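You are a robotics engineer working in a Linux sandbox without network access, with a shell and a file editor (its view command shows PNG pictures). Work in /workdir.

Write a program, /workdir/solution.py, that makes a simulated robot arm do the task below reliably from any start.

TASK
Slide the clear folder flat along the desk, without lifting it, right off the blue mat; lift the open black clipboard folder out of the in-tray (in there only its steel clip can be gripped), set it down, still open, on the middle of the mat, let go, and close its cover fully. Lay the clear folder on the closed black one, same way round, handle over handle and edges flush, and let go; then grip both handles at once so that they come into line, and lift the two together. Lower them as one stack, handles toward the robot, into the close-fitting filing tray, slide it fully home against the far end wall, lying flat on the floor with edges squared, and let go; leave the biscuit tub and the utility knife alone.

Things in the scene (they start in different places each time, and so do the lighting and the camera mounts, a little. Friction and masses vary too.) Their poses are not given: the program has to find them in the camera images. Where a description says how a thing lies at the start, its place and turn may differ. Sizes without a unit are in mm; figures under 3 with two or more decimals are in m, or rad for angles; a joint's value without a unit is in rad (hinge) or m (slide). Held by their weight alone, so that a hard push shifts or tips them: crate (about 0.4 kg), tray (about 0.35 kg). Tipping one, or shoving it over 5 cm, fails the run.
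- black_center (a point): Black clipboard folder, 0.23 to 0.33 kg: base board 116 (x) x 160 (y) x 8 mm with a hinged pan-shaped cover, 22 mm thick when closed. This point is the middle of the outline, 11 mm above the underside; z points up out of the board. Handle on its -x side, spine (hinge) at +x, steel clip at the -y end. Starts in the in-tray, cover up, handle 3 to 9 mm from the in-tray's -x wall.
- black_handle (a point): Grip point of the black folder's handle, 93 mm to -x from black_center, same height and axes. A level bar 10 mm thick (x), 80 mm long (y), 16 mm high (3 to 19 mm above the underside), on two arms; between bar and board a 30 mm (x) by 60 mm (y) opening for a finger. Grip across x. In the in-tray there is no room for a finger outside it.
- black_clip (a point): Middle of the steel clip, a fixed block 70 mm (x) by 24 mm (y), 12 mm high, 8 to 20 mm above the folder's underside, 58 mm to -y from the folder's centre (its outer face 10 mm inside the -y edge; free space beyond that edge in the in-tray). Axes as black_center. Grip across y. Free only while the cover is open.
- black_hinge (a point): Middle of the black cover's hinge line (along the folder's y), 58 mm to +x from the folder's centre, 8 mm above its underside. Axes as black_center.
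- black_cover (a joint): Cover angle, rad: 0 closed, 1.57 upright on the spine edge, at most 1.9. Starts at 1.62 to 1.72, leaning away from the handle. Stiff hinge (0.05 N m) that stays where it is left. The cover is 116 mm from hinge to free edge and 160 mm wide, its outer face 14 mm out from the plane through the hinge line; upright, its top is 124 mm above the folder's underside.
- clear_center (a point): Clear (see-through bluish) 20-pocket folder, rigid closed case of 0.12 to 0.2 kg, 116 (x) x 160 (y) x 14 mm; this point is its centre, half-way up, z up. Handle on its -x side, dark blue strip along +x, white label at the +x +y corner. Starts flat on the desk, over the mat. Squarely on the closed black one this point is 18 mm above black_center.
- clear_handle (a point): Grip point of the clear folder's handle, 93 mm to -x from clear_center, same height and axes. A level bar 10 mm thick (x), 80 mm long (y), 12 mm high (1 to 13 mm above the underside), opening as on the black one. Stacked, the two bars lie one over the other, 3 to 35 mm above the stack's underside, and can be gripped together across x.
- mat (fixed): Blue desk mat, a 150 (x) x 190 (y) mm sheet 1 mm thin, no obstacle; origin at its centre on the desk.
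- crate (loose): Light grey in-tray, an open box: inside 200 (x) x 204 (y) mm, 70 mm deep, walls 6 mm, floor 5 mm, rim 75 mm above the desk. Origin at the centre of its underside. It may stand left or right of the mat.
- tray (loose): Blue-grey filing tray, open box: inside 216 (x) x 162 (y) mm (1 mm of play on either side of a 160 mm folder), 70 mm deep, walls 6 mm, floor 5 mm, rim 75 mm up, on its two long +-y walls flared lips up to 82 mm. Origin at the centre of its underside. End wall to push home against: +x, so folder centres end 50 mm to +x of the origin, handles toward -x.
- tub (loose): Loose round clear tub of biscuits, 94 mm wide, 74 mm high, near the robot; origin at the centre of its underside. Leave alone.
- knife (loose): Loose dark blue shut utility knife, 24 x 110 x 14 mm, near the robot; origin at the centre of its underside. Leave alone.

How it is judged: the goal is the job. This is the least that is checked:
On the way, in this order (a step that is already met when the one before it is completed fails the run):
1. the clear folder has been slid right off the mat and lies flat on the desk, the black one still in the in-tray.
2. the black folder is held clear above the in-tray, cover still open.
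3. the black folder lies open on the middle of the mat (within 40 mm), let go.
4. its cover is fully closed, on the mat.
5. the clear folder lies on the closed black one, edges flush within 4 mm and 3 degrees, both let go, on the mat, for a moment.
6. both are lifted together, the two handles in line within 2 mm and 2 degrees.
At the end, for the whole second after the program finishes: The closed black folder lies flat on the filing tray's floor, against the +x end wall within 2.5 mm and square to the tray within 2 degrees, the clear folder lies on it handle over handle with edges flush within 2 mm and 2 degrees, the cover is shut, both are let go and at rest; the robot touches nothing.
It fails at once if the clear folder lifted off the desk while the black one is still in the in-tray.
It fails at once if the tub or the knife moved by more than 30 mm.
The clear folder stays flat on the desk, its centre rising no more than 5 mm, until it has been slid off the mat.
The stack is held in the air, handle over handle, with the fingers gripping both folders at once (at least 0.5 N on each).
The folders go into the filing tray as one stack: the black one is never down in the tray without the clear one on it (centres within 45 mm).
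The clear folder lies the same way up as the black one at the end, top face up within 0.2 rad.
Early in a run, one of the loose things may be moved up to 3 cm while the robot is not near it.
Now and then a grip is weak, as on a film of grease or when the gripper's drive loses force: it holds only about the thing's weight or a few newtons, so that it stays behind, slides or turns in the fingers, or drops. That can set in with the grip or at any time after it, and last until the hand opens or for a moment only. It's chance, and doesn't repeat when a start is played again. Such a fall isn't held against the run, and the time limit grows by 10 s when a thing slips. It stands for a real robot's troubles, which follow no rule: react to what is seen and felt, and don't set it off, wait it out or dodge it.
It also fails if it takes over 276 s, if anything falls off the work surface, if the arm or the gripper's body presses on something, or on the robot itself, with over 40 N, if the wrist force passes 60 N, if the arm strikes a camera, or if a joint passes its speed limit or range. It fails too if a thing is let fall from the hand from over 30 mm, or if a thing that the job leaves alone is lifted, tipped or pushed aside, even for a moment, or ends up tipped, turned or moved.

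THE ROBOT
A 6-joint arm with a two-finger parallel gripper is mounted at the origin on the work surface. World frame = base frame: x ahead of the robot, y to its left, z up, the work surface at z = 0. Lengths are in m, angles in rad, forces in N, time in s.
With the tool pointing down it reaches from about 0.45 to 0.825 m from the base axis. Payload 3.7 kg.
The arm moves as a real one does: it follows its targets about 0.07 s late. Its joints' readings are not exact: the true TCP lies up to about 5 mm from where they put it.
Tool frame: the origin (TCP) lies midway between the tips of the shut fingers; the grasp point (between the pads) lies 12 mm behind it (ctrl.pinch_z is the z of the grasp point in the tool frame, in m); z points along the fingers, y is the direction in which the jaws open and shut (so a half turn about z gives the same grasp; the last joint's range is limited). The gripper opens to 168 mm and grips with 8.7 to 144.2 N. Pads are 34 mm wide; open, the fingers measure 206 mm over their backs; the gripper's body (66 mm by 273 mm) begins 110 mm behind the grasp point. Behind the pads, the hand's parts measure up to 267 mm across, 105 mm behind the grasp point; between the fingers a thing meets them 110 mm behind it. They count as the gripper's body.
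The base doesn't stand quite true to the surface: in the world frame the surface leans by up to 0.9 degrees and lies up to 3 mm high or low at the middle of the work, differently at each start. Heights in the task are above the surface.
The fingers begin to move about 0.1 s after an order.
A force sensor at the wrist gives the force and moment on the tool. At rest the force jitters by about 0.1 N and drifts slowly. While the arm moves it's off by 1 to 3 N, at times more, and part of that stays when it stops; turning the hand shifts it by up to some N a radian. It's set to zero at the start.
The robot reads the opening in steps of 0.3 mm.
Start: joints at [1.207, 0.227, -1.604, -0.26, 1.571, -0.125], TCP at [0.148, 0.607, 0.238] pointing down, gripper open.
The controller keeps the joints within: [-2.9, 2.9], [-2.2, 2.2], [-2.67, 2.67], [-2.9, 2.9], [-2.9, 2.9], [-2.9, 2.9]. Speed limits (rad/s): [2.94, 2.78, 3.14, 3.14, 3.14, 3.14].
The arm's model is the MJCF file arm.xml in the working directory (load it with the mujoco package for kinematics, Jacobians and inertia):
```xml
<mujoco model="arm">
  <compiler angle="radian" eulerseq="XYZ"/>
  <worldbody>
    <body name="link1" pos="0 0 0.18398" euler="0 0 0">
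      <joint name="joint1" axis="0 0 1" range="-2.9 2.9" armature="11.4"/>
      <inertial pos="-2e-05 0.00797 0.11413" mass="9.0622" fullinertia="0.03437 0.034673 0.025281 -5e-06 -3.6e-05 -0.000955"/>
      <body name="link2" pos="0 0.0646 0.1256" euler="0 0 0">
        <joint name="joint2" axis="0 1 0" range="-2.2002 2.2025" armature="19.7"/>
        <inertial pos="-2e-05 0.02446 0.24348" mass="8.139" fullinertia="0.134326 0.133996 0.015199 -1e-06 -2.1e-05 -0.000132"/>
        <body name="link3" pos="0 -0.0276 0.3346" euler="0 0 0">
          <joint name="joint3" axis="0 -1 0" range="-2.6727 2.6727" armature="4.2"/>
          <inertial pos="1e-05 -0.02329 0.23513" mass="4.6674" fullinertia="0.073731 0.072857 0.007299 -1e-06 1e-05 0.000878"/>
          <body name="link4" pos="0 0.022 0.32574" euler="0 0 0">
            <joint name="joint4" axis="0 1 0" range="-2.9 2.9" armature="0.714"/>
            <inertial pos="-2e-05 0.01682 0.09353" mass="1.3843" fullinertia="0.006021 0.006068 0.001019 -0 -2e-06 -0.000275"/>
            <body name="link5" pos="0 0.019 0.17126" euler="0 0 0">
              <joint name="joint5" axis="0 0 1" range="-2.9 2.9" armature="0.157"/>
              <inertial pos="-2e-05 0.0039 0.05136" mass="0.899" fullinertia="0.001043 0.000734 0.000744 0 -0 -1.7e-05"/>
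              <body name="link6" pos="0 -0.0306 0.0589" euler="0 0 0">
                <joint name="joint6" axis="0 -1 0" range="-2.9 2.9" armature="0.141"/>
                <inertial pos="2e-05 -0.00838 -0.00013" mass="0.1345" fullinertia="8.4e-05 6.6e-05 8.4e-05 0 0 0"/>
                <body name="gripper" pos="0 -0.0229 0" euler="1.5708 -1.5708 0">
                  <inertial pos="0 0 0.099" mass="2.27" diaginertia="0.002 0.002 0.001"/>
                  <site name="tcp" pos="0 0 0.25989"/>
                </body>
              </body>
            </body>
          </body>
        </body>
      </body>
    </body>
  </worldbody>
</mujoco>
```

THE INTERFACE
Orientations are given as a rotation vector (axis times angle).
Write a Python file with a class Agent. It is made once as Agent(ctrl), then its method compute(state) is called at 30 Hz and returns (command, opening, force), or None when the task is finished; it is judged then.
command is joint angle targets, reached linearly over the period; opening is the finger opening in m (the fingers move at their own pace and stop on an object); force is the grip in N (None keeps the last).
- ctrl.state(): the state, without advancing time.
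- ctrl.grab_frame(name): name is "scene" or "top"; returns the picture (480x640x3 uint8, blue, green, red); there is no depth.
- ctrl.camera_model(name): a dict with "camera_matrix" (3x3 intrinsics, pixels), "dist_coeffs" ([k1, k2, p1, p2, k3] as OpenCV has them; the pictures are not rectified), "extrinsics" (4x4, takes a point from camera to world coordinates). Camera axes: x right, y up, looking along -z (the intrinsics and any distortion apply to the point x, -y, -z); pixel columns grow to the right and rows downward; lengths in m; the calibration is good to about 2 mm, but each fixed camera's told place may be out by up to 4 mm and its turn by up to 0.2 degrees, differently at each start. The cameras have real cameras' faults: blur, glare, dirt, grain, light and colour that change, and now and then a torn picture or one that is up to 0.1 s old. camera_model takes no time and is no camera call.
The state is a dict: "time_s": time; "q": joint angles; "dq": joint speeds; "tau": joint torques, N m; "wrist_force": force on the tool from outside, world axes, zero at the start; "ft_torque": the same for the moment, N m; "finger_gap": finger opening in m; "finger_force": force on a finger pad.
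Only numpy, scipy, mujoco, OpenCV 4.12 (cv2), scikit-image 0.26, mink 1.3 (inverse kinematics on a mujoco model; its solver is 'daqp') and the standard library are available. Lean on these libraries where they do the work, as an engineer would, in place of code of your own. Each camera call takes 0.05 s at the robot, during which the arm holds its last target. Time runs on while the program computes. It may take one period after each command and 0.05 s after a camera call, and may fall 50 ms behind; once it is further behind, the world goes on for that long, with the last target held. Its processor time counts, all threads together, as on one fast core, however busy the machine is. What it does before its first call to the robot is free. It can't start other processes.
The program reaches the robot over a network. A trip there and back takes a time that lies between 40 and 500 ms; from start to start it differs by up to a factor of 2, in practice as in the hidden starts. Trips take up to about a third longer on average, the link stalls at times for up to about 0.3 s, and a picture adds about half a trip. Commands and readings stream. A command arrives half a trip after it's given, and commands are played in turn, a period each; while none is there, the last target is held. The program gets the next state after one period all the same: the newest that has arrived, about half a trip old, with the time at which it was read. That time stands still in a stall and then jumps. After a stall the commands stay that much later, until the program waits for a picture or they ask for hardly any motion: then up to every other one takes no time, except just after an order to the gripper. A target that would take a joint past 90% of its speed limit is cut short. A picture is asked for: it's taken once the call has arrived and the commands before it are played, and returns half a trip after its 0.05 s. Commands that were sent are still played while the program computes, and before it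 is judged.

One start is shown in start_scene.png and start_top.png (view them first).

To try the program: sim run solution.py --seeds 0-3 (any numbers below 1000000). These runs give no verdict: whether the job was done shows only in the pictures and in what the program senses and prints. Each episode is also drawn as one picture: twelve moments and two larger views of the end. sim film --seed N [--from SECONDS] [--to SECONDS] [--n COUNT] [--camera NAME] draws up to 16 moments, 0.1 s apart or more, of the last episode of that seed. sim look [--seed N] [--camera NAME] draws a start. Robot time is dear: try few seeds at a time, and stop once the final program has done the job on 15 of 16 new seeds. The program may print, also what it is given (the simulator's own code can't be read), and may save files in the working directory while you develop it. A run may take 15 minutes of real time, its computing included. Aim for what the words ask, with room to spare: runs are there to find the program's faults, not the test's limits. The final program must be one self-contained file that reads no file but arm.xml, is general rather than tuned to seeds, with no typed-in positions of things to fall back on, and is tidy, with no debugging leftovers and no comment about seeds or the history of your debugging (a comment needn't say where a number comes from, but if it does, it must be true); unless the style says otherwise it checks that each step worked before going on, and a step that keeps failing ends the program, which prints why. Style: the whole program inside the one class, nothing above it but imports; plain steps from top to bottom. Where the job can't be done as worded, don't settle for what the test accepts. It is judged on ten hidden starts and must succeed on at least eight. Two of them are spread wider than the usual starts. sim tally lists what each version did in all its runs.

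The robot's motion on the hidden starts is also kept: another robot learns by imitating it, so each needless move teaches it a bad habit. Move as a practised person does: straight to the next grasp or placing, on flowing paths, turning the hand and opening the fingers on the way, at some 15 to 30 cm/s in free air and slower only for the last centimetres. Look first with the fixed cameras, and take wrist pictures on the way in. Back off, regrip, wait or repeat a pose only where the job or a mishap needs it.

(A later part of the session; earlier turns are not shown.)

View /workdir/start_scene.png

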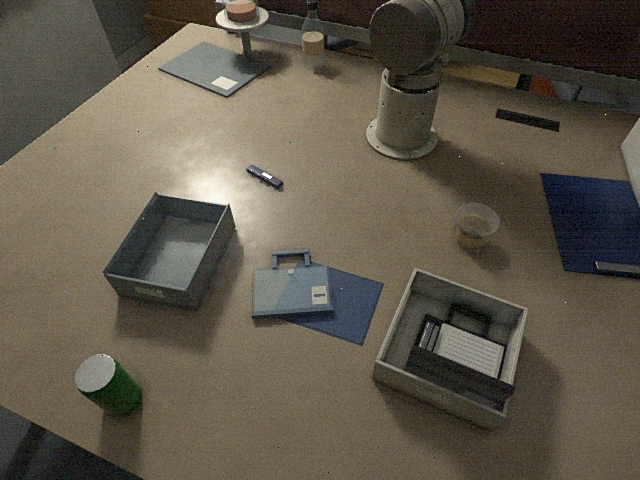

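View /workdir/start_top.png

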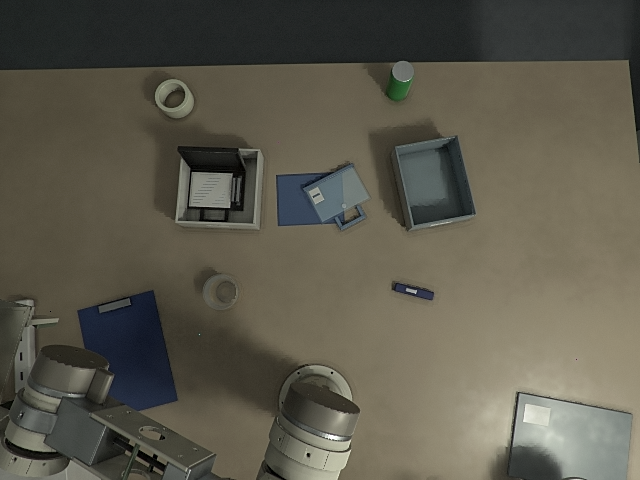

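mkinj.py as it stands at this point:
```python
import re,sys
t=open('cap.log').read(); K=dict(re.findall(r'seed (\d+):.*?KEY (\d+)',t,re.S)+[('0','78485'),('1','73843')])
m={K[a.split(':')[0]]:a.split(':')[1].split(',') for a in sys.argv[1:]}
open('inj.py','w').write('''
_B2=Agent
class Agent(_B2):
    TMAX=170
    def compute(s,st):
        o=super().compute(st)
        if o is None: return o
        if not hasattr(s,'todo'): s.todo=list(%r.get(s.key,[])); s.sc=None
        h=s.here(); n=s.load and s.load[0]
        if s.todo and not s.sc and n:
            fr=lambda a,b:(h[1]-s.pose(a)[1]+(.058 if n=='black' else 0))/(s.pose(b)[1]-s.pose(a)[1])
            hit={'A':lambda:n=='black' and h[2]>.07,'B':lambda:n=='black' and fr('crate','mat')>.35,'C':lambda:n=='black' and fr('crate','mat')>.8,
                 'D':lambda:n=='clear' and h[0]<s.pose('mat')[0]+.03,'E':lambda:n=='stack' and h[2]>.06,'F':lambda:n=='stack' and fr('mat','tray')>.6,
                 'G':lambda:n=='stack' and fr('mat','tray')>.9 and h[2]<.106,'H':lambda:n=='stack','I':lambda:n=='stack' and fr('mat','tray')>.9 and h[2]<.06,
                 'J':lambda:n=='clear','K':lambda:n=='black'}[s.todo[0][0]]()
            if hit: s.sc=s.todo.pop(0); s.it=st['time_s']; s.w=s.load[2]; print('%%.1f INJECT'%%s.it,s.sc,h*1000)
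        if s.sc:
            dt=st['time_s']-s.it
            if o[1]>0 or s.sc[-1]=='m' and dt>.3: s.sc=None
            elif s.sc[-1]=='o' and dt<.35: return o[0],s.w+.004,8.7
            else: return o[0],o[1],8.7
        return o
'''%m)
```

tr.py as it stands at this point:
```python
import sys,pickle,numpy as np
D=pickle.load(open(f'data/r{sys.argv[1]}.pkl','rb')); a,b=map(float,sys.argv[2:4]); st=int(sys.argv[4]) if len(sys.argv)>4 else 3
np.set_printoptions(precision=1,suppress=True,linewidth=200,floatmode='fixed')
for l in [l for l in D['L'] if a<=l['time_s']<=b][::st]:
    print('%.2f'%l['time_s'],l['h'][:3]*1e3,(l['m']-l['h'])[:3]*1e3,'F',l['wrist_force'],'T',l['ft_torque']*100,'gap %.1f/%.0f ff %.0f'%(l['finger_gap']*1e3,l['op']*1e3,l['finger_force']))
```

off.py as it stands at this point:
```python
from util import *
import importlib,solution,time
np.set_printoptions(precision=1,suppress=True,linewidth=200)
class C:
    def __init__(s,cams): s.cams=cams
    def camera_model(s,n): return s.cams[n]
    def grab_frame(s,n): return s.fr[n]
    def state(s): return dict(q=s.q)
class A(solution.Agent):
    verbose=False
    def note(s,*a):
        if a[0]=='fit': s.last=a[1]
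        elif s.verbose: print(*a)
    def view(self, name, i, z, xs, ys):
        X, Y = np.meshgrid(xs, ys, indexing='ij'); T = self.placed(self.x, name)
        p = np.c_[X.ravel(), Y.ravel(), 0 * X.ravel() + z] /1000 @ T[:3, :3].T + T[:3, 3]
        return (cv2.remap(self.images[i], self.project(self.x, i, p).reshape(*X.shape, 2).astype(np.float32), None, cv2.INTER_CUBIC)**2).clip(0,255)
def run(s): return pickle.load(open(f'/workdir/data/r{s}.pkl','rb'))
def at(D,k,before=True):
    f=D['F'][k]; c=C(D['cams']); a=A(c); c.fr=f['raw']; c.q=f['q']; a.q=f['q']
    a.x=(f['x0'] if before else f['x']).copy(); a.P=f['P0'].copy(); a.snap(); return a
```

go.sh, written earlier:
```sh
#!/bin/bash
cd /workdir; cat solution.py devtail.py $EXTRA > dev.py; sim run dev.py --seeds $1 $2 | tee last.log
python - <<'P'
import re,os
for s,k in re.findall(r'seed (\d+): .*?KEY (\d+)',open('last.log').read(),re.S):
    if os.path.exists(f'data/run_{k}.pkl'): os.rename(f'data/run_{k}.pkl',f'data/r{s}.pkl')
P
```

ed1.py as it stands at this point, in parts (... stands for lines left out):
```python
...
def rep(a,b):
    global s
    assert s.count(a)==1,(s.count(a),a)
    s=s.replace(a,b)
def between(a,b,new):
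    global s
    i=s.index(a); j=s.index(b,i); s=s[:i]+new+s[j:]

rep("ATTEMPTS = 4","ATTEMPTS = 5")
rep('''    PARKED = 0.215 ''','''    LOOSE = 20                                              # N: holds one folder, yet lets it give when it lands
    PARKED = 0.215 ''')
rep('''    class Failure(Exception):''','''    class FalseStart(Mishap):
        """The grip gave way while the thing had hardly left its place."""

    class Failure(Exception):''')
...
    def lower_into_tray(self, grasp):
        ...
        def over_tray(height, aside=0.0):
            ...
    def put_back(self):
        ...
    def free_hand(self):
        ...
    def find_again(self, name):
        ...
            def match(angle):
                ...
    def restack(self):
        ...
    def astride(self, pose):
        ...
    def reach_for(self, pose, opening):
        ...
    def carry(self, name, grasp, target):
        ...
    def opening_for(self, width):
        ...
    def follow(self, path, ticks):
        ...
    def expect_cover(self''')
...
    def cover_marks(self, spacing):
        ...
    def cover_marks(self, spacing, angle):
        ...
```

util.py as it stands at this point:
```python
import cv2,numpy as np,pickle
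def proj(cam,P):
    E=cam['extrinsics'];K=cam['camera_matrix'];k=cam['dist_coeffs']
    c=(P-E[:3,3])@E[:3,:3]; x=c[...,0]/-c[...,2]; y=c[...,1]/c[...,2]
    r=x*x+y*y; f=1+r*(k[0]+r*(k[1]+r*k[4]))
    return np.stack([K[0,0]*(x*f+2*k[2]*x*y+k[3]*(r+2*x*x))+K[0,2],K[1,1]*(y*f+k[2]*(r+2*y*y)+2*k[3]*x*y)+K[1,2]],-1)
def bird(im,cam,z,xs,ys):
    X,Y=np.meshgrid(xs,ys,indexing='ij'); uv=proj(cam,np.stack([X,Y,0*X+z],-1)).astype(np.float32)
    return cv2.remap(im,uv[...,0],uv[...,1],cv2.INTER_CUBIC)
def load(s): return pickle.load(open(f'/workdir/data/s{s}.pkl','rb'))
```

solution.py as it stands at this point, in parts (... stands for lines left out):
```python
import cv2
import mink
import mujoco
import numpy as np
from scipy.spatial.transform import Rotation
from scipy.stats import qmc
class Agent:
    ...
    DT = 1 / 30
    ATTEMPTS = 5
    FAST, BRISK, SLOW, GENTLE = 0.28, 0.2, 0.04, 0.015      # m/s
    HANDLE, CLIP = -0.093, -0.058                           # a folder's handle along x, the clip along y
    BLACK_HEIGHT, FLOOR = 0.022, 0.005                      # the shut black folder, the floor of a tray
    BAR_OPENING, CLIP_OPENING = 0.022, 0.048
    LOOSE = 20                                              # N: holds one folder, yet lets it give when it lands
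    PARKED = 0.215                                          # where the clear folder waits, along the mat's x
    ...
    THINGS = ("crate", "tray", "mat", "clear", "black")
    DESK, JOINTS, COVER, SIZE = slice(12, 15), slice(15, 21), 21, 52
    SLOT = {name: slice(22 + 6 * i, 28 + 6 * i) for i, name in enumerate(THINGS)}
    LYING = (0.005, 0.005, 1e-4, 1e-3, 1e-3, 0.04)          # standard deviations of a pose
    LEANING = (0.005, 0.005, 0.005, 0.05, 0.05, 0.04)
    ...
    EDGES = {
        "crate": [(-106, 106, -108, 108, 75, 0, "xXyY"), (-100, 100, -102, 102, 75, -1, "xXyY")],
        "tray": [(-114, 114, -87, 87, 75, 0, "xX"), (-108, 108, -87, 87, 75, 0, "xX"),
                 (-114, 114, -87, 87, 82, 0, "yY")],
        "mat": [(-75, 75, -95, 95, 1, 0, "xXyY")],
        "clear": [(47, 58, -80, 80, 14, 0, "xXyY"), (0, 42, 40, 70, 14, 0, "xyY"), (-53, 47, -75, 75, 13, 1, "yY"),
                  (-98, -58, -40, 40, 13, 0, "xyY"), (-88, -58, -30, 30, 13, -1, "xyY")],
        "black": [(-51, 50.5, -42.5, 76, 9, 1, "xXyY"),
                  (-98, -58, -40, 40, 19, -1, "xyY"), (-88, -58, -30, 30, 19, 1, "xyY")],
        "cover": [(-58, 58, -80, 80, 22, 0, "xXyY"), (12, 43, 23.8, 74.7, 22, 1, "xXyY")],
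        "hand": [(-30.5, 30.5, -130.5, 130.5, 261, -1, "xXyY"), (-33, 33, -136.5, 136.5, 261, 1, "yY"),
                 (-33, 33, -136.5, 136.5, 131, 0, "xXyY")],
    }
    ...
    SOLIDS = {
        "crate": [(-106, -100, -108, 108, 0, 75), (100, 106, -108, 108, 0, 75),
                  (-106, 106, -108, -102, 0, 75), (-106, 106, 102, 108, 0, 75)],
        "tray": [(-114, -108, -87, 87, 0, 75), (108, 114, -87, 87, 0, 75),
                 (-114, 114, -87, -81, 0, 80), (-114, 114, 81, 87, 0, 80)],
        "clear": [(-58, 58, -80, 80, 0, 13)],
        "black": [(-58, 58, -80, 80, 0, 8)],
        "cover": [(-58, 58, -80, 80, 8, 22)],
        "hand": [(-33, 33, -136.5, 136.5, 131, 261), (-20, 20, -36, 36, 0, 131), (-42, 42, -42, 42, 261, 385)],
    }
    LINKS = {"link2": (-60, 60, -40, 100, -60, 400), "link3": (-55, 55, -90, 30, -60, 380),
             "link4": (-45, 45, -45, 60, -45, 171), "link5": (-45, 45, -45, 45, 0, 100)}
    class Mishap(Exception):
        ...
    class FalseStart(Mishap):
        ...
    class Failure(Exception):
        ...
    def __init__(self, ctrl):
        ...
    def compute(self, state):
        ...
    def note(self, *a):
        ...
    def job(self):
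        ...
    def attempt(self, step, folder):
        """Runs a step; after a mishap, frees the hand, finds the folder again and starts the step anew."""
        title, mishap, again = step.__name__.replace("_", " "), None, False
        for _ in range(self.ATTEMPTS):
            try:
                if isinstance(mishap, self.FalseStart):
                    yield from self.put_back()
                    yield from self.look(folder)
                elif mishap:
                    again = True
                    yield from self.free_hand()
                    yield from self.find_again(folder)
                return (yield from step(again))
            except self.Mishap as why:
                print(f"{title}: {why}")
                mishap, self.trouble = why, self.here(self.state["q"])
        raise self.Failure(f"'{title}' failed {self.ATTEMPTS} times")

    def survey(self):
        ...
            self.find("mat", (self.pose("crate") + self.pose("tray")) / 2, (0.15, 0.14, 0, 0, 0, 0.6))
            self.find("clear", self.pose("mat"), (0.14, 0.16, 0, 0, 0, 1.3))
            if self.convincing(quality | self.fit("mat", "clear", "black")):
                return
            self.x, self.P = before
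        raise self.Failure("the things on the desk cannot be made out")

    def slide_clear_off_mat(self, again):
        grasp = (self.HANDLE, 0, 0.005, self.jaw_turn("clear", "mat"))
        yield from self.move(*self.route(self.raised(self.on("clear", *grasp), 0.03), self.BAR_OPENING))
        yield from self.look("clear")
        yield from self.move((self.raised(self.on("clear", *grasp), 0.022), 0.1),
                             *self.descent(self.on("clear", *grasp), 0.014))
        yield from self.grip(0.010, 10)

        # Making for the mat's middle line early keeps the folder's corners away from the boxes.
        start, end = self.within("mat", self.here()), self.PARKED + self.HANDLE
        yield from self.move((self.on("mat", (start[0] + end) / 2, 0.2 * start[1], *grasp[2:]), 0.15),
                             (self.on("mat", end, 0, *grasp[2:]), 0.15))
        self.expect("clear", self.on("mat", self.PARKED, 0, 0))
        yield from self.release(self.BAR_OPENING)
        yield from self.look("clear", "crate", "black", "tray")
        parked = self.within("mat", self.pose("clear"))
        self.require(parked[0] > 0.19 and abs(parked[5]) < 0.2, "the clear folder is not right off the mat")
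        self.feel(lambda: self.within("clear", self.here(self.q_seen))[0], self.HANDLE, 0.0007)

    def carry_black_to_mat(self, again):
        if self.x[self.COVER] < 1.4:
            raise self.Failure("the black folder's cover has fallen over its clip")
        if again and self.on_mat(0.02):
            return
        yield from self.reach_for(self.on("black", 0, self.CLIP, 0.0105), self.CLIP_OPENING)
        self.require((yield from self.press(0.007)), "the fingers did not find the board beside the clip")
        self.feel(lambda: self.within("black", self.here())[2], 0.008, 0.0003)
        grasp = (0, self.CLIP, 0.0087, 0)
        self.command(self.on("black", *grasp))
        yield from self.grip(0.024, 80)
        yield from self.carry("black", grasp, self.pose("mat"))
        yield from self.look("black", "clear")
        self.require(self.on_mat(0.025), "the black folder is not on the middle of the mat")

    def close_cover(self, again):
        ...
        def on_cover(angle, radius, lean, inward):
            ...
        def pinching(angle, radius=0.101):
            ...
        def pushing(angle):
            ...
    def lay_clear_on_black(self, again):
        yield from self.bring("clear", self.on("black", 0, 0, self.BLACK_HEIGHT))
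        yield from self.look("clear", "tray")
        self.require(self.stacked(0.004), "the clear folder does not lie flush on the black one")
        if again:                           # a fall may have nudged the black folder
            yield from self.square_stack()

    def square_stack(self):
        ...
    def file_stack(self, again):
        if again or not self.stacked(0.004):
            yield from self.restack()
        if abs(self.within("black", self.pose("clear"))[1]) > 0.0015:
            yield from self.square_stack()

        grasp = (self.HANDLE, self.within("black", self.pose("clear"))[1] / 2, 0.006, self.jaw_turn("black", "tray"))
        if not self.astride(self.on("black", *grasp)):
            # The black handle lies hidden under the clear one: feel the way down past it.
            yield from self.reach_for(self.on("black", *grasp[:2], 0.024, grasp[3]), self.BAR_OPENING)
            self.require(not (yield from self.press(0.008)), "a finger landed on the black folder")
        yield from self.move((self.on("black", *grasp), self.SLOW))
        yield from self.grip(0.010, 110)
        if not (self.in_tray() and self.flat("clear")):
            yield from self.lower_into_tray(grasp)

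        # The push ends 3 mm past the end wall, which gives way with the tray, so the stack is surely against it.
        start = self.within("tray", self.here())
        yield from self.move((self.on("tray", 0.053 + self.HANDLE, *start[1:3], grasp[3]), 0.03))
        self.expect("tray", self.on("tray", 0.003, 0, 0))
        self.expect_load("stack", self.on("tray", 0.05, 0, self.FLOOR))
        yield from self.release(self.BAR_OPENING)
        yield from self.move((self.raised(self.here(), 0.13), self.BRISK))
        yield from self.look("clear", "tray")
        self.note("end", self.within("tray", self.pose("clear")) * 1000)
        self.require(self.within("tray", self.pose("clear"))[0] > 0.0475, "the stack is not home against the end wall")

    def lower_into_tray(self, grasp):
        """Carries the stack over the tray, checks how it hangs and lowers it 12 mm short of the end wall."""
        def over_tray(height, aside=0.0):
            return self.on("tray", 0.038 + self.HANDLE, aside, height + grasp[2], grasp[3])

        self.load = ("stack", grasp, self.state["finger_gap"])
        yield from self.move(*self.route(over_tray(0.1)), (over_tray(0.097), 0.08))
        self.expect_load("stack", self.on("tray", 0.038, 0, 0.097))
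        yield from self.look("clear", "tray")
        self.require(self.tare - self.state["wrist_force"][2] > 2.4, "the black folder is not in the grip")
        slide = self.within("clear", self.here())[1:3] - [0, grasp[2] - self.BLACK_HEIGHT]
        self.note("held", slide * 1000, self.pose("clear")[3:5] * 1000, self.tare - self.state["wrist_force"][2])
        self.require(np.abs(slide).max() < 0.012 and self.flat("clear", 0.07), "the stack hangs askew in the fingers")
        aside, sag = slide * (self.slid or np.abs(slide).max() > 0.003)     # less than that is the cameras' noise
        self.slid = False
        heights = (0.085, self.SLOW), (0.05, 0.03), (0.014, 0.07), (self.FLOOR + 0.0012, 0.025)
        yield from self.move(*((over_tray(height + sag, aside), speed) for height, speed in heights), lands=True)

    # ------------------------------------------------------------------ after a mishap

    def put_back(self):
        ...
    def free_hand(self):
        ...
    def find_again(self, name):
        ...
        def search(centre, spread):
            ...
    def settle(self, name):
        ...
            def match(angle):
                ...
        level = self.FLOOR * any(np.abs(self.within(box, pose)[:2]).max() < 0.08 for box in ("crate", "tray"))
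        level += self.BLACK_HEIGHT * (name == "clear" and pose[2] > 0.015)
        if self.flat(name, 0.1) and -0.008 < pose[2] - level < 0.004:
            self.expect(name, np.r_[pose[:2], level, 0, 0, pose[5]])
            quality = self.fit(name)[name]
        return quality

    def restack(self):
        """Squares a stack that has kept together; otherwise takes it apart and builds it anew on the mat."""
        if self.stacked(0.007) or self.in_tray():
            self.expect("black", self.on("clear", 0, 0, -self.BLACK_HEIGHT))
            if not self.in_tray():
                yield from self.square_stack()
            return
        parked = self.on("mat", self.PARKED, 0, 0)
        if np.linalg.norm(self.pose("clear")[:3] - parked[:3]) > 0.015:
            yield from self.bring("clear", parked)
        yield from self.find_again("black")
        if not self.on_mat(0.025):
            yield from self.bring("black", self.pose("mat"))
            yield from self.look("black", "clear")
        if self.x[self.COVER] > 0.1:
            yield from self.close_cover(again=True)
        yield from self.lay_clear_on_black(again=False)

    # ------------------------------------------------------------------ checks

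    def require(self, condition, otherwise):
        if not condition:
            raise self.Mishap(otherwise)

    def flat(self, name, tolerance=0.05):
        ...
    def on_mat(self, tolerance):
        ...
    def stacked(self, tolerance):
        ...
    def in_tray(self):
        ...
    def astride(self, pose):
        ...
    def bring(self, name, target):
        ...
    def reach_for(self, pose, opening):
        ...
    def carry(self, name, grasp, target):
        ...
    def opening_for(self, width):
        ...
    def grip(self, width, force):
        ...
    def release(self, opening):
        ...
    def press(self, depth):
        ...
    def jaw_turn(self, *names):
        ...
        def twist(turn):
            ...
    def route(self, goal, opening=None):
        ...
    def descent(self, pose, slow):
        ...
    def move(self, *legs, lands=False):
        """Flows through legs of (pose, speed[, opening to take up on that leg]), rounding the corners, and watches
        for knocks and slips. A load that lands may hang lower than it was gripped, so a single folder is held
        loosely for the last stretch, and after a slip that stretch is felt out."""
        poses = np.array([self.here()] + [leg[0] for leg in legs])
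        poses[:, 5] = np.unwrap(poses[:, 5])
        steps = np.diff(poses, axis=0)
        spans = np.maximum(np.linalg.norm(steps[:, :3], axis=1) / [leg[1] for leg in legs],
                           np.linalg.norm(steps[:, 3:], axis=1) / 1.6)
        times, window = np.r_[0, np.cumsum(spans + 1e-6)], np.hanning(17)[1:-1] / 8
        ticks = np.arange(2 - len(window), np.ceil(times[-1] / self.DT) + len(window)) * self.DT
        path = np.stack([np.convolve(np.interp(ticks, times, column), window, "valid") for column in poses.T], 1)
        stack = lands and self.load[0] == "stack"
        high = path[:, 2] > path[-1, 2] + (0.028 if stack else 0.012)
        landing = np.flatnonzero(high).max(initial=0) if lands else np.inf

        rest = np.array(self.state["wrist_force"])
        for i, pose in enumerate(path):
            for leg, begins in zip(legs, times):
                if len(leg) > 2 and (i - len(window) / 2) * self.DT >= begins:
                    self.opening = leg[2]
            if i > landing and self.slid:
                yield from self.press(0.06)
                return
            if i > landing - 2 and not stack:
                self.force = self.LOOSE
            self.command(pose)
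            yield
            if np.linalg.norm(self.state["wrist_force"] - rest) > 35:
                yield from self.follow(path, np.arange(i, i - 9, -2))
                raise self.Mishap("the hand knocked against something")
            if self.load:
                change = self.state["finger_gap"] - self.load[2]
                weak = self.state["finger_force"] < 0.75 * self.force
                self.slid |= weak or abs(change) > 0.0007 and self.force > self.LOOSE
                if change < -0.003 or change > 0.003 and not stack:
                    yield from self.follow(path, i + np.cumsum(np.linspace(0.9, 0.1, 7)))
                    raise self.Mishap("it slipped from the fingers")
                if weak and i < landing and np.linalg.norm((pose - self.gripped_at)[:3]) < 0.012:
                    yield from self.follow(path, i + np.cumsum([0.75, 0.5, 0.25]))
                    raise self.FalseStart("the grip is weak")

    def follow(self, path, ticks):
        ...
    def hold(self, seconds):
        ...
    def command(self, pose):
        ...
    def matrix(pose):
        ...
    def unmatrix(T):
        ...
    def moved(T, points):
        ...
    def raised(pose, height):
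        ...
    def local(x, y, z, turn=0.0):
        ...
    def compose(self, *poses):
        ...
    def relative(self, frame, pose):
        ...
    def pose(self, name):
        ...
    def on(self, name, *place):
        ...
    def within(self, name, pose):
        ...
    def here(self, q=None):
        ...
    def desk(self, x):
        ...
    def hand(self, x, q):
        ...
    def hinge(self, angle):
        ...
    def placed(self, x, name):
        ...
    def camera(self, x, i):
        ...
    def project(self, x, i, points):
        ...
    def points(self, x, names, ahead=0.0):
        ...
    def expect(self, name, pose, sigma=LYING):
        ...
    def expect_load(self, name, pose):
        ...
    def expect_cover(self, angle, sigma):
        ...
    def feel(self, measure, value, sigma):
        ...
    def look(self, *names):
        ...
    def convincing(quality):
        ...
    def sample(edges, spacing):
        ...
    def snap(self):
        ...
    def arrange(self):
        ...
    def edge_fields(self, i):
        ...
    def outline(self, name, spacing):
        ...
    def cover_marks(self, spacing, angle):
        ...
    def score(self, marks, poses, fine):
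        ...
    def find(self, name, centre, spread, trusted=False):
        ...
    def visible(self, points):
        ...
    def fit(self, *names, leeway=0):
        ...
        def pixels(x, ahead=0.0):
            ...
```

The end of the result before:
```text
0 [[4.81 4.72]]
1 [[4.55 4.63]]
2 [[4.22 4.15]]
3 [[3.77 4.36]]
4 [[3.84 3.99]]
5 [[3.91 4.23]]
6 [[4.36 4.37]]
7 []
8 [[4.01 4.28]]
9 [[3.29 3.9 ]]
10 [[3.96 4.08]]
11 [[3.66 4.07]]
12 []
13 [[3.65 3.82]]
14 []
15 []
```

```bash
cd /workdir && cat > ed4.py <<'E'
exec(open('ed1.py').read().split('rep("ATTEMPTS')[0])
rep('''None, False
        for _''','''None, 0
        for _''')
rep("                    again = True\n","                    setbacks += 1\n")
rep("title, mishap, again =","title, mishap, setbacks =")
rep("step(again))","step(setbacks))")
s=s.replace("(self, again)","(self, setbacks)").replace("(again=True)","(setbacks=1)").replace("(again=False)","(setbacks=0)").replace("if again and","if setbacks and")
rep("        if again:                           #","        if setbacks:                        #")
rep('''        if again or not self.stacked(0.004):
            yield from self.restack()
        if abs(''','''        if self.in_tray():
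            self.expect("black", self.on("clear", 0, 0, -self.BLACK_HEIGHT))
        elif setbacks > 1 or not self.stacked(0.005):
            yield from self.restack()
        elif setbacks:
            yield from self.square_stack()
        if abs(''')
between("    def restack(","    # ------------------------------------------------------------------ checks",'''    def restack(self):
        """Takes the clear folder out of the way, finds the black one and builds the stack anew."""
        offset = self.within("mat", self.pose("clear"))[:3] - [self.PARKED, 0, 0]
        parked = np.hypot(*offset[:2]) < 0.03
        if parked and offset[2] > 0.015:    # both were put down there
            yield from self.bring("clear", self.pose("mat"))
            yield from self.find_again("black")
        else:
            if not parked:
                yield from self.bring("clear", self.on("mat", self.PARKED, 0, 0))
            yield from self.find_again("black")
            if not self.on_mat(0.025):
                yield from self.bring("black", self.pose("mat"))
                yield from self.look("black")
            if self.x[self.COVER] > 0.1:
                yield from self.close_cover(setbacks=1)
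        yield from self.look("clear")
        yield from self.lay_clear_on_black(setbacks=0)

''')
open('solution.py','w').write(s)
E
python ed4.py; python mkinj.py 14:Em,Im 15:E,I; EXTRA=inj.py ./go.sh 14-15 --film | grep -v "fit#"
```

```text
seed 14: ran (83.65 s, 5.7 s of it while the program computed)
  peaks (forces smoothed over 0.04 s; joint_speed as a share of its limit): {'wrist_N': 19.37, 'joint_speed': 0.6}
  printed:
    KEY 46716
    6.7 grip 0.009842 10.006206929683685
    9.7 feel -1.8218491000785153
    13.4 contact 14.929108028013204
    13.4 feel 1.9232159472784838
    14.0 grip 0.023569 80.17910773590756
    20.3 grip 0.013727 14.999269992113113
    24.1 contact 22.047439004105026
    27.1 grip 0.009324 70.00089168548584
    31.3 grip 0.009583 109.99575912952423
    31.8 INJECT Em [  474.2    44.8    60.1     0.     -0.  -1605.2]
    file stack: it slipped from the fingers
    42.2 contact 14.031302736339422
    45.7 try clear 0.7141539919662345 0.5454545454545454 [769.8 -11.3  22.   -0.    0.  -50.6]
    45.7 try clear 0.7332829533401901 0.5454545454545454 [769.8 -11.3  22.   -0.    0.  -50.5]
    45.7 try clear 0.7307871313223513 0.5909090909090909 [769.5 -11.3  22.   -0.    0.  -52.9]
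    45.7 try clear 0.7261245697108278 0.5454545454545454 [769.7 -11.3  22.   -0.    0.  -51.2]
    45.7 try clear 0.29899189329920617 0.3246753246753247 [584.9  10.1   0.   -0.   -0.  -48.4]
    45.7 try clear 0.25831502841022397 0.2987012987012987 [584.9  10.1   0.   -0.   -0.  -49.2]
    45.7 try clear 0.30776659627797043 0.3181818181818182 [584.9  10.    0.   -0.   -0.  -48. ]
    45.7 try clear 0.26242525024315727 0.3181818181818182 [584.9  10.1   0.   -0.   -0.  -48.4]
    56.3 grip 0.009324 70.00300884246826
    60.7 try black 0.7349134350867776 0.8292682926829268 [769.6 -11.1  -0.   -0.   -0.1 -52.9]
    60.7 try black 0.7590545717644767 0.823170731707317 [769.6 -11.1  -0.   -0.   -0.1 -52.9]
    64.5 grip 0.009324 70.00750064849854
    68.7 grip 0.009583 109.99893888831139
    71.5 held [3.5 2. ] [-22.   17.3] 3.996088007020285
    73.2 INJECT Im [  521.1   339.9    58.9     0.      0.3 -1486.4]
    79.0 contact 27.997822929037515
    82.1 end [48.1 -2.1 27.  -0.1 -0.1  4.1]
seed 15: ran (81.83 s, 3.97 s of it while the program computed)
  peaks (forces smoothed over 0.04 s; joint_speed as a share of its limit): {'wrist_N': 53.11, 'joint_speed': 0.59}
  printed:
    KEY 45796
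    7.2 grip 0.009842 9.999179095029831
    10.3 feel -2.4087675150639978
    14.5 contact 12.818585417057012
    14.5 feel -0.19011033490155294
    15.0 grip 0.023569 79.98174905776978
    21.4 grip 0.013727 15.000398308038712
    25.2 contact 22.005345924547527
    28.2 grip 0.009324 70.00156044960022
    32.3 grip 0.009583 109.99714225530624
    32.8 INJECT E [  465.9   -68.8    60.4     0.1    -0.2 -1601.9]
    file stack: it slipped from the fingers
    45.7 contact 0.23204672576179058
    file stack: the hand knocked against something
    50.2 try clear 0.5524542663809779 0.5324675324675324 [789.9 -32.6  22.   -0.    0.  -22.5]
    50.2 try clear 0.7727461165142677 0.7627118644067796 [784.1 -35.4   0.    0.   -0.  -24.5]
    51.5 try black 0.3836337157675704 0.3475609756097561 [795.1 -32.8  -0.    0.   -0.  -46.6]
    51.5 try black 0.49343078601497437 0.5074626865671642 [793.1 -28.7  -5.4 147.2 -64.1 -57. ]
    51.5 try black 0.7107073934111219 0.7926829268292683 [ 557.7 -128.4    0.     0.1   -0.2  -78.5]
    51.5 try black 0.7734562430426118 0.6890243902439024 [ 556.2 -127.5   -0.     0.    -0.1  -79.5]
    54.9 grip 0.009583 69.9996542930603
    60.3 grip 0.009065 70.00071287155151
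    64.5 grip 0.009583 109.99996662139893
    67.0 held [-2.6 -0.5] [ 1.7 11. ] 3.9735659449185827
    68.8 INJECT I [  451.1  -360.3    59.9     0.9    -0.5 -1636.2]
    77.3 contact 16.50561340005557
    80.3 end [50.   2.  27.  -0.1  0.1 13.1]
seed 14 drawn, picture: /workdir/pics/film_49_14.png
seed 15 drawn, picture: /workdir/pics/film_49_15.png
2 run
```

```bash
cd /workdir && python tr.py 15 45.0 47 2; echo; python tr.py 15 75 79 5; echo;  python tr.py 14 78.5 80.6 3
```

View /workdir/pics/film_49_14.png

```text
45.02 [685.0 -33.0   1.9] [-0.0  0.1  0.8] F [-1.1 -2.2 -0.4] T [-0.3  8.6 -6.1] gap 9.6/0 ff 10
45.08 [685.0 -33.0   1.7] [-0.0  0.1  0.8] F [-1.1 -2.4 -0.3] T [-0.8  7.8 -6.3] gap 9.6/0 ff 10
45.15 [685.0 -33.0   1.4] [-0.0  0.0  0.8] F [-1.0 -2.2 -0.3] T [-0.2  8.8 -5.6] gap 9.6/0 ff 9
45.23 [685.0 -33.0   1.1] [-0.1  0.0  0.8] F [-1.1 -2.2 -0.3] T [-0.1  9.5 -6.2] gap 9.6/0 ff 9
45.29 [685.0 -33.0   0.9] [-0.0  0.0  0.8] F [-1.1 -2.4 -0.4] T [-0.2  8.5 -5.5] gap 9.6/0 ff 9
45.36 [685.0 -33.0   0.6] [-0.0  0.0  0.8] F [-1.2 -2.4 -0.3] T [-0.4  8.4 -5.8] gap 9.6/0 ff 9
45.42 [685.0 -33.0   0.4] [0.0 0.0 0.8] F [-1.0 -2.2 -0.1] T [-0.0  8.3 -5.7] gap 9.6/0 ff 9
45.49 [685.0 -33.0   0.1] [-0.0  0.0  0.8] F [-1.2 -2.4 -0.3] T [-0.2  7.9 -5.7] gap 9.6/0 ff 10
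45.56 [685.0 -33.0  -0.2] [-0.0  0.0  0.8] F [-1.2 -2.0 -0.3] T [-0.7  7.9 -5.6] gap 9.6/0 ff 9
45.62 [685.0 -33.0  -0.4] [-0.0  0.0  0.8] F [-1.1 -2.2 -0.3] T [-0.7  7.7 -6.1] gap 9.6/0 ff 9
45.68 [685.0 -33.0   0.2] [ 0.0  0.0 -0.0] F [-3.3 -1.8  4.3] T [11.2 77.4 -6.4] gap 9.6/0 ff 11
45.75 [685.0 -33.0   0.2] [ 0.1  0.0 -0.0] F [-8.6 -1.1 11.2] T [ 36.2 245.5  -5.2] gap 9.8/22 ff 11
45.83 [685.0 -33.0   0.2] [ 0.2  0.0 -0.0] F [-11.6  -1.3  14.3] T [ 28.0 332.2  -3.1] gap 9.8/22 ff 11
45.89 [685.0 -33.0   0.2] [-0.0 -0.0 -0.2] F [-53.9   2.9  53.2] T [ 188.2 1564.5    1.9] gap 8.3/22 ff 114
45.96 [685.0 -33.0   0.3] [-0.5  0.0 -0.2] F [-28.2   0.1  25.2] T [ 72.7 826.0   3.1] gap 7.5/22 ff 109
46.07 [685.0 -33.0   0.2] [-0.2  0.1  0.0] F [ 0.2 -2.1  1.2] T [  1.1 -24.4  -4.7] gap 15.8/22 ff 1
46.14 [685.0 -33.0   0.2] [-0.1  0.1  0.0] F [ 1.4 -2.5  1.6] T [ -1.1 -53.8  -5.2] gap 20.7/22 ff 1
46.21 [685.0 -33.0   0.2] [-0.1  0.1  0.0] F [ 1.4 -2.3  2.5] T [ -1.8 -55.7  -5.4] gap 21.8/22 ff 2
46.27 [685.0 -33.0   0.2] [-0.1  0.1  0.0] F [ 1.2 -2.1  2.2] T [  0.6 -47.3  -5.1] gap 22.0/22 ff 1
46.34 [685.0 -33.0   0.2] [-0.0  0.1  0.0] F [-0.2 -2.1  2.7] T [ 3.1 -8.8 -5.3] gap 22.0/22 ff 1
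46.41 [685.0 -33.0   0.2] [-0.0  0.1  0.0] F [-1.4 -2.0  3.5] T [ 4.6 29.2 -5.3] gap 22.0/22 ff 2
46.47 [685.0 -33.0   0.2] [-0.0  0.1  0.0] F [-2.1 -2.0  3.8] T [ 8.1 50.1 -5.3] gap 22.0/22 ff 2
46.54 [685.0 -33.0   0.2] [-0.0  0.1  0.0] F [-2.3 -1.8  4.1] T [ 9.0 56.0 -5.5] gap 22.0/22 ff 2
46.61 [685.0 -33.0   0.2] [-0.0  0.1  0.0] F [-2.5 -2.2  4.1] T [ 3.7 57.3 -4.8] gap 22.0/22 ff 2
46.67 [685.0 -33.0   0.2] [-0.0  0.1  0.0] F [-2.6 -2.1  4.2] T [ 4.5 63.6 -5.2] gap 22.0/48 ff 2
46.73 [685.0 -33.0   0.2] [-0.0  0.1  0.0] F [-2.8 -2.1  4.3] T [ 4.6 66.5 -5.1] gap 22.0/48 ff 2
46.80 [685.0 -33.0   0.3] [-0.0  0.1 -0.1] F [-2.9 -2.2  4.4] T [-0.7 70.5 -5.3] gap 22.0/48 ff 2
46.88 [685.0 -33.0   1.0] [-0.0  0.1 -0.7] F [-3.0 -2.3  4.5] T [ 0.3 72.5 -5.0] gap 22.0/48 ff 2
46.93 [685.0 -33.0   2.7] [ 0.1  0.2 -2.4] F [ 0.8 -2.3  1.7] T [ -2.3 -37.7  -4.2] gap 26.4/48 ff 1

75.02 [ 451.2 -360.3   23.6] [0.1 0.0 0.7] F [-0.4 -2.4 -1.7] T [-2.8 -7.0 -6.3] gap 10.1/0 ff 9
75.18 [ 451.2 -360.3   23.2] [ 0.1 -0.0  0.8] F [-1.4 -2.1 -1.3] T [ 5.1 13.0 -4.7] gap 10.1/0 ff 9
75.35 [ 451.2 -360.3   22.4] [-0.0  0.1  0.7] F [-0.9 -2.2 -1.4] T [-3.2 -5.7 -6.2] gap 10.1/0 ff 9
75.52 [ 451.2 -360.3   22.0] [ 0.1 -0.1  0.8] F [-1.3 -2.1 -1.1] T [ 5.5 10.8 -4.0] gap 10.1/0 ff 9
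75.68 [ 451.2 -360.3   21.3] [-0.0  0.0  0.8] F [-0.9 -2.3 -1.3] T [-2.6 -4.7 -6.0] gap 10.1/0 ff 9
75.85 [ 451.2 -360.3   20.8] [ 0.0 -0.0  0.8] F [-1.4 -2.3 -1.1] T [ 2.5  9.6 -4.7] gap 10.1/0 ff 9
76.02 [ 451.2 -360.3   20.2] [-0.0  0.0  0.8] F [-1.6 -2.0 -1.1] T [ 3.8 12.6 -6.0] gap 10.1/0 ff 9
76.17 [ 451.2 -360.3   19.6] [ 0.0 -0.0  0.8] F [-1.2 -2.4 -1.1] T [-0.7  0.2 -5.1] gap 10.1/0 ff 9
76.35 [ 451.2 -360.3   19.1] [-0.0 -0.0  0.8] F [-1.4 -2.0 -1.2] T [ 5.9 11.9 -4.6] gap 10.1/0 ff 9
76.52 [ 451.2 -360.3   18.3] [-0.0  0.0  0.8] F [-0.7 -2.4 -1.3] T [-2.7 -7.8 -6.2] gap 10.1/0 ff 9
76.67 [ 451.2 -360.3   17.9] [ 0.0 -0.1  0.8] F [-1.4 -2.2 -1.0] T [ 6.3 10.8 -4.2] gap 10.1/0 ff 9
76.84 [ 451.2 -360.3   17.2] [-0.0 -0.0  0.8] F [-0.8 -2.5 -1.3] T [-3.1 -7.8 -6.0] gap 10.1/0 ff 9
77.01 [ 451.2 -360.3   16.7] [-0.0 -0.0  0.8] F [-1.4 -2.3 -1.2] T [ 4.2 11.8 -5.5] gap 9.8/0 ff 9
77.17 [ 451.2 -360.3   16.1] [-0.0  0.0  0.8] F [-1.4 -2.4 -1.1] T [-0.6 10.5 -7.8] gap 9.8/0 ff 9
77.35 [ 451.2 -360.3   16.5] [ 0.2 -0.2 -0.0] F [-2.1 -1.4  5.4] T [31.5 35.4  0.1] gap 9.8/0 ff 9
77.51 [ 452.4 -360.4   16.5] [-0.8 -0.3 -0.1] F [-2.7 -1.0  7.4] T [40.8 47.2  1.4] gap 9.8/0 ff 9
77.68 [ 456.2 -360.7   16.5] [-4.6  0.1 -0.0] F [-3.6 -2.0  6.7] T [15.6 64.8 -3.6] gap 9.8/0 ff 9
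77.84 [ 461.1 -361.0   16.5] [-7.3  0.5 -0.0] F [-2.5 -1.8  1.9] T [ 7.5 33.7 -5.5] gap 9.8/0 ff 9
78.01 [ 465.0 -361.2   16.5] [-5.9  0.3 -0.0] F [-2.3 -2.0  3.7] T [ 8.5 40.1 -5.3] gap 9.8/0 ff 9
78.28 [ 466.1 -361.3   16.5] [-1.0 -0.1 -0.0] F [-3.3 -2.2  6.1] T [12.3 68.6 -6.2] gap 9.8/0 ff 9
78.46 [ 466.2 -361.3   16.5] [-0.4 -0.1 -0.0] F [-3.0 -2.0  3.3] T [ 7.4 58.4 -4.7] gap 9.8/0 ff 9
78.62 [ 466.2 -361.3   16.6] [-0.1 -0.1 -0.1] F [-2.4 -3.2  3.2] T [-9.2 52.0 -5.1] gap 9.3/22 ff 110
78.79 [ 466.2 -361.3   21.5] [ 0.2  0.3 -5.1] F [-0.6 -2.0 -0.0] T [ 5.6 -1.6 -5.3] gap 16.6/22 ff 0
78.95 [ 466.2 -361.3   43.8] [ -0.6   1.2 -27.3] F [-0.7 -2.3 -1.2] T [ 1.2 -2.2 -4.9] gap 21.8/22 ff 0

78.53 [521.1 339.9  29.0] [0.2 0.1 0.8] F [-1.3  0.4  2.2] T [  5.0 -14.1   0.5] gap 9.6/0 ff 105
78.62 [521.1 339.9  28.5] [0.1 0.1 0.7] F [0.5 0.7 0.8] T [ 21.5 -45.1   3.5] gap 9.6/0 ff 106
78.72 [521.1 339.9  28.2] [0.0 0.0 0.8] F [-0.2  0.9  1.2] T [ 18.9 -35.0   2.9] gap 9.6/0 ff 106
78.83 [521.1 339.9  28.0] [0.0 0.0 0.8] F [-0.9  0.5  1.6] T [10.9 -9.0  3.6] gap 9.6/0 ff 106
78.92 [521.1 339.9  27.5] [-0.0  0.0  0.8] F [-1.2  0.7  2.0] T [ 12.4 -14.3   4.1] gap 9.6/0 ff 106
79.03 [521.1 339.9  27.2] [-0.0 -0.0  0.8] F [-1.3  0.3  2.3] T [  9.0 -13.8   2.3] gap 9.6/0 ff 106
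79.12 [521.2 340.0  28.0] [ 0.0  0.1 -0.1] F [-1.2  0.2  2.6] T [  4.1 -16.5   0.3] gap 9.6/0 ff 106
79.22 [521.9 340.0  28.0] [-0.6  0.0 -0.6] F [-0.9  0.3  2.9] T [ 10.9 -32.8   0.3] gap 9.6/0 ff 106
79.32 [523.5 340.2  28.0] [-2.3 -0.1 -0.5] F [0.2 0.7 2.8] T [ 17.4 -65.3   0.8] gap 9.6/0 ff 106
79.42 [526.1 340.4  28.0] [-5.0 -0.6 -0.6] F [0.5 1.4 2.6] T [ 36.4 -77.5  11.9] gap 9.6/0 ff 106
79.53 [529.1 340.6  28.0] [-7.0 -0.7 -0.2] F [-1.8  0.6  2.6] T [18.6 -2.1  7.3] gap 9.6/0 ff 106
79.62 [532.0 340.9  28.0] [-7.3 -0.6  0.2] F [-1.6  0.5  2.3] T [13.3 -6.2  4.1] gap 9.6/0 ff 106
79.72 [534.3 341.1  28.0] [-6.8 -0.6  0.1] F [-1.4  1.1  1.9] T [25.1 -4.7  9.8] gap 9.6/0 ff 106
79.83 [535.6 341.2  28.0] [-4.8 -0.5 -0.2] F [-2.0  1.5  2.8] T [32.8 -5.0 13.5] gap 9.6/0 ff 106
79.97 [536.0 341.2  28.0] [-1.7 -0.3 -0.3] F [-1.7  0.0  2.8] T [ 3.6 -4.7  2.6] gap 9.6/0 ff 106
79.97 [536.1 341.2  28.0] [-1.7 -0.3 -0.3] F [-1.7  0.0  2.8] T [ 3.6 -4.7  2.6] gap 9.6/0 ff 106
79.97 [536.1 341.2  28.0] [-1.7 -0.3 -0.3] F [-1.7  0.0  2.8] T [ 3.6 -4.7  2.6] gap 9.6/22 ff 106
80.28 [536.1 341.2  28.0] [-0.2 -0.2 -0.2] F [-1.7 -0.1  2.5] T [ 1.0 -9.6 -0.2] gap 9.6/22 ff 106
80.38 [536.1 341.2  28.6] [-0.2 -0.2 -0.8] F [-1.4  0.1  2.6] T [  4.7 -20.4  -0.8] gap 9.6/22 ff 106
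80.47 [536.1 341.2  32.9] [-0.2 -0.2 -5.2] F [-2.4 -0.3  2.7] T [-5.5  7.2 -1.1] gap 9.6/22 ff 106
80.57 [536.1 341.2  44.2] [ -0.2  -0.2 -16.4] F [-0.3  0.0 -0.7] T [-0.4  7.7  0.3] gap 11.4/22 ff 0
```

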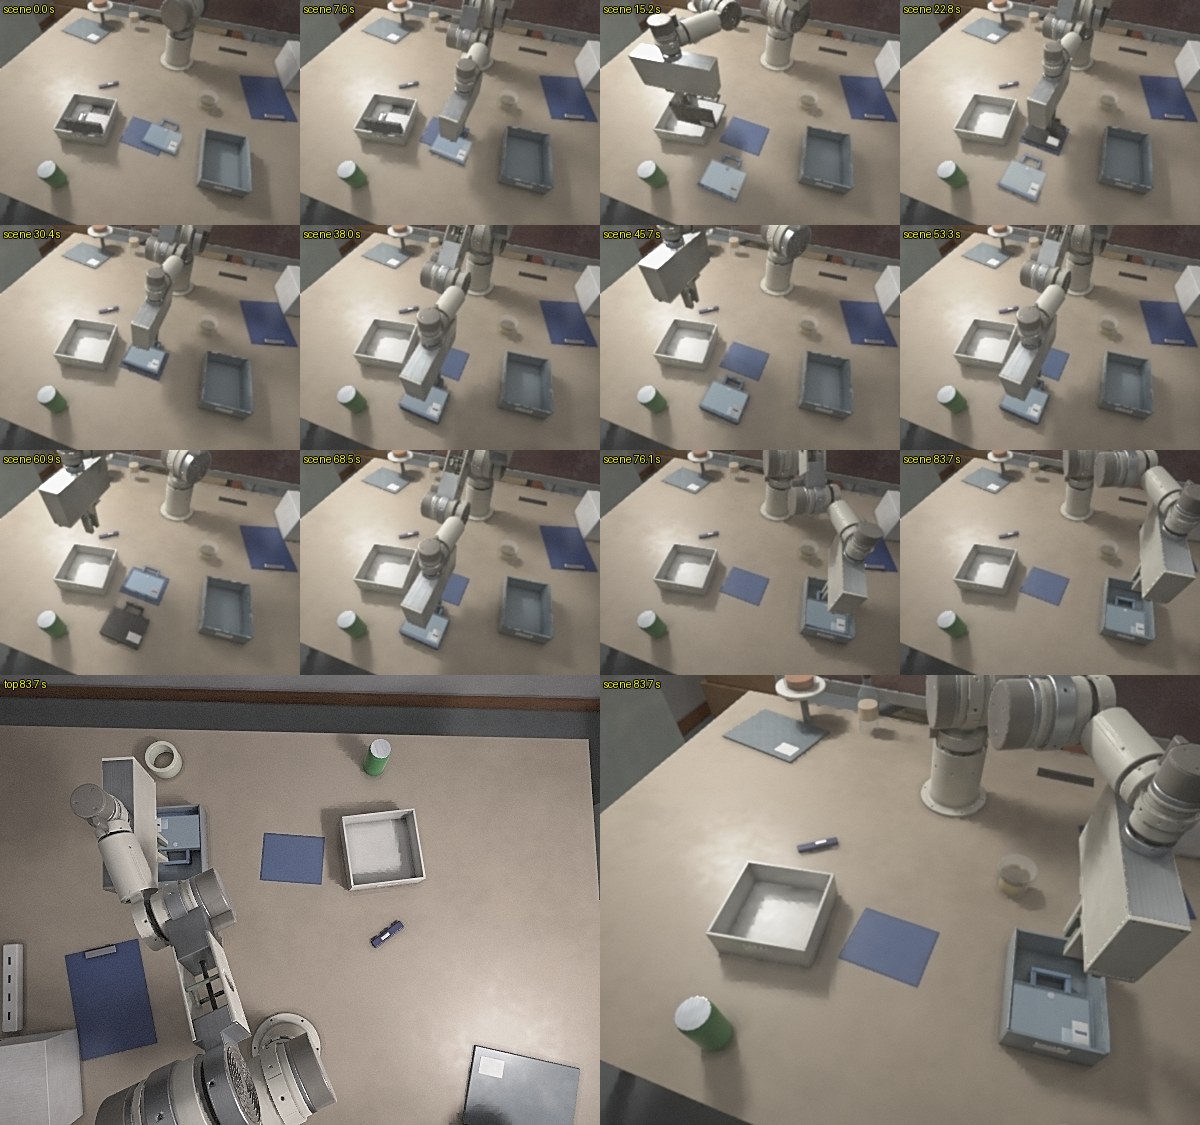

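```bash
cd /workdir && cat > ed5.py <<'E'
exec(open('ed1.py').read().split('rep("ATTEMPTS')[0])
rep('''slide * (self.slid or np.abs(slide).max() > 0.003)     # less than that is the cameras' noise''','''slide - np.clip(slide, -0.002, 0.002)      # up to 2 mm may be the cameras' error''')
rep('''for height, speed in heights), lands=True)
''','''for height, speed in heights), lands=True)
        self.expect_load("stack", self.on("tray", 0.038, 0, self.FLOOR))
        self.load = None
        self.require(not self.slid, "the stack slid in the fingers on the way down")
''')
rep('''                yield from self.press(0.06)
''','''                yield from self.press(0.06)
                self.command(self.raised(self.here(), 0.0008))
''')
open('solution.py','w').write(s)
E
python ed5.py; cat util.py | head -30; cat > t10.py <<'E'
from off import *
R=[]
for s in range(24):
    D=pickle.load(open(f'data/s{s}.pkl','rb'))
    if s==0: print(type(D), D.keys() if hasattr(D,'keys') else len(D))
E
python t10.py; sed -n 1,30p t6.py
```

```text
import cv2,numpy as np,pickle
def proj(cam,P):
    E=cam['extrinsics'];K=cam['camera_matrix'];k=cam['dist_coeffs']
    c=(P-E[:3,3])@E[:3,:3]; x=c[...,0]/-c[...,2]; y=c[...,1]/c[...,2]
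    r=x*x+y*y; f=1+r*(k[0]+r*(k[1]+r*k[4]))
    return np.stack([K[0,0]*(x*f+2*k[2]*x*y+k[3]*(r+2*x*x))+K[0,2],K[1,1]*(y*f+k[2]*(r+2*y*y)+2*k[3]*x*y)+K[1,2]],-1)
def bird(im,cam,z,xs,ys):
    X,Y=np.meshgrid(xs,ys,indexing='ij'); uv=proj(cam,np.stack([X,Y,0*X+z],-1)).astype(np.float32)
    return cv2.remap(im,uv[...,0],uv[...,1],cv2.INTER_CUBIC)
def load(s): return pickle.load(open(f'/workdir/data/s{s}.pkl','rb'))
<class 'dict'> dict_keys(['cams', 'fr', 'st'])
# quality of true vs false fits on the recorded looks
from off import *
import glob
from multiprocessing import Pool
def one(p):
    D=pickle.load(open(p,'rb')); out=[]
    for k,f in enumerate(D['F']):
        for n in f['names']:
            if n in('cover','hand'): continue
            a=at(D,k,False); P=a.P.copy(); x=a.x.copy(); a.P[:21,:21]*=.01; a.P[:21,21:]*=.1; a.P[21:,:21]*=.1
            s=a.find(n,a.pose(n),(.04,.04,0,0,0,.25),True); q=a.fit(n)[n]; r=[s,q]
            if n in('clear','black'):
                a.x=x.copy(); c=a.pose(n); c[1]+=.09*(1 if k%2 else -1); c[0]+=.06
                s=a.find(n,c,(.03,.03,0,0,0,.25),True); r+=[s,a.fit(n)[n]]
            out.append((n,k,p,r))
    return out
R=sum(Pool(4).map(one,sorted(glob.glob('set1/r*.pkl'))),[])
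np.set_printoptions(precision=2)
for n in ('crate','tray','mat','clear','black'):
    for k in range(8):
        r=np.array([x[3] for x in R if x[0]==n and x[1]==k])
        if len(r): print(n,k,'score',np.sort(r[:,0])[[0,len(r)//2]],'q',np.sort(r[:,1]),*(('| false score',r[:,2].max().round(2),'q',np.sort(r[:,3])[-4:]) if r.shape[1]>2 else ()))
```

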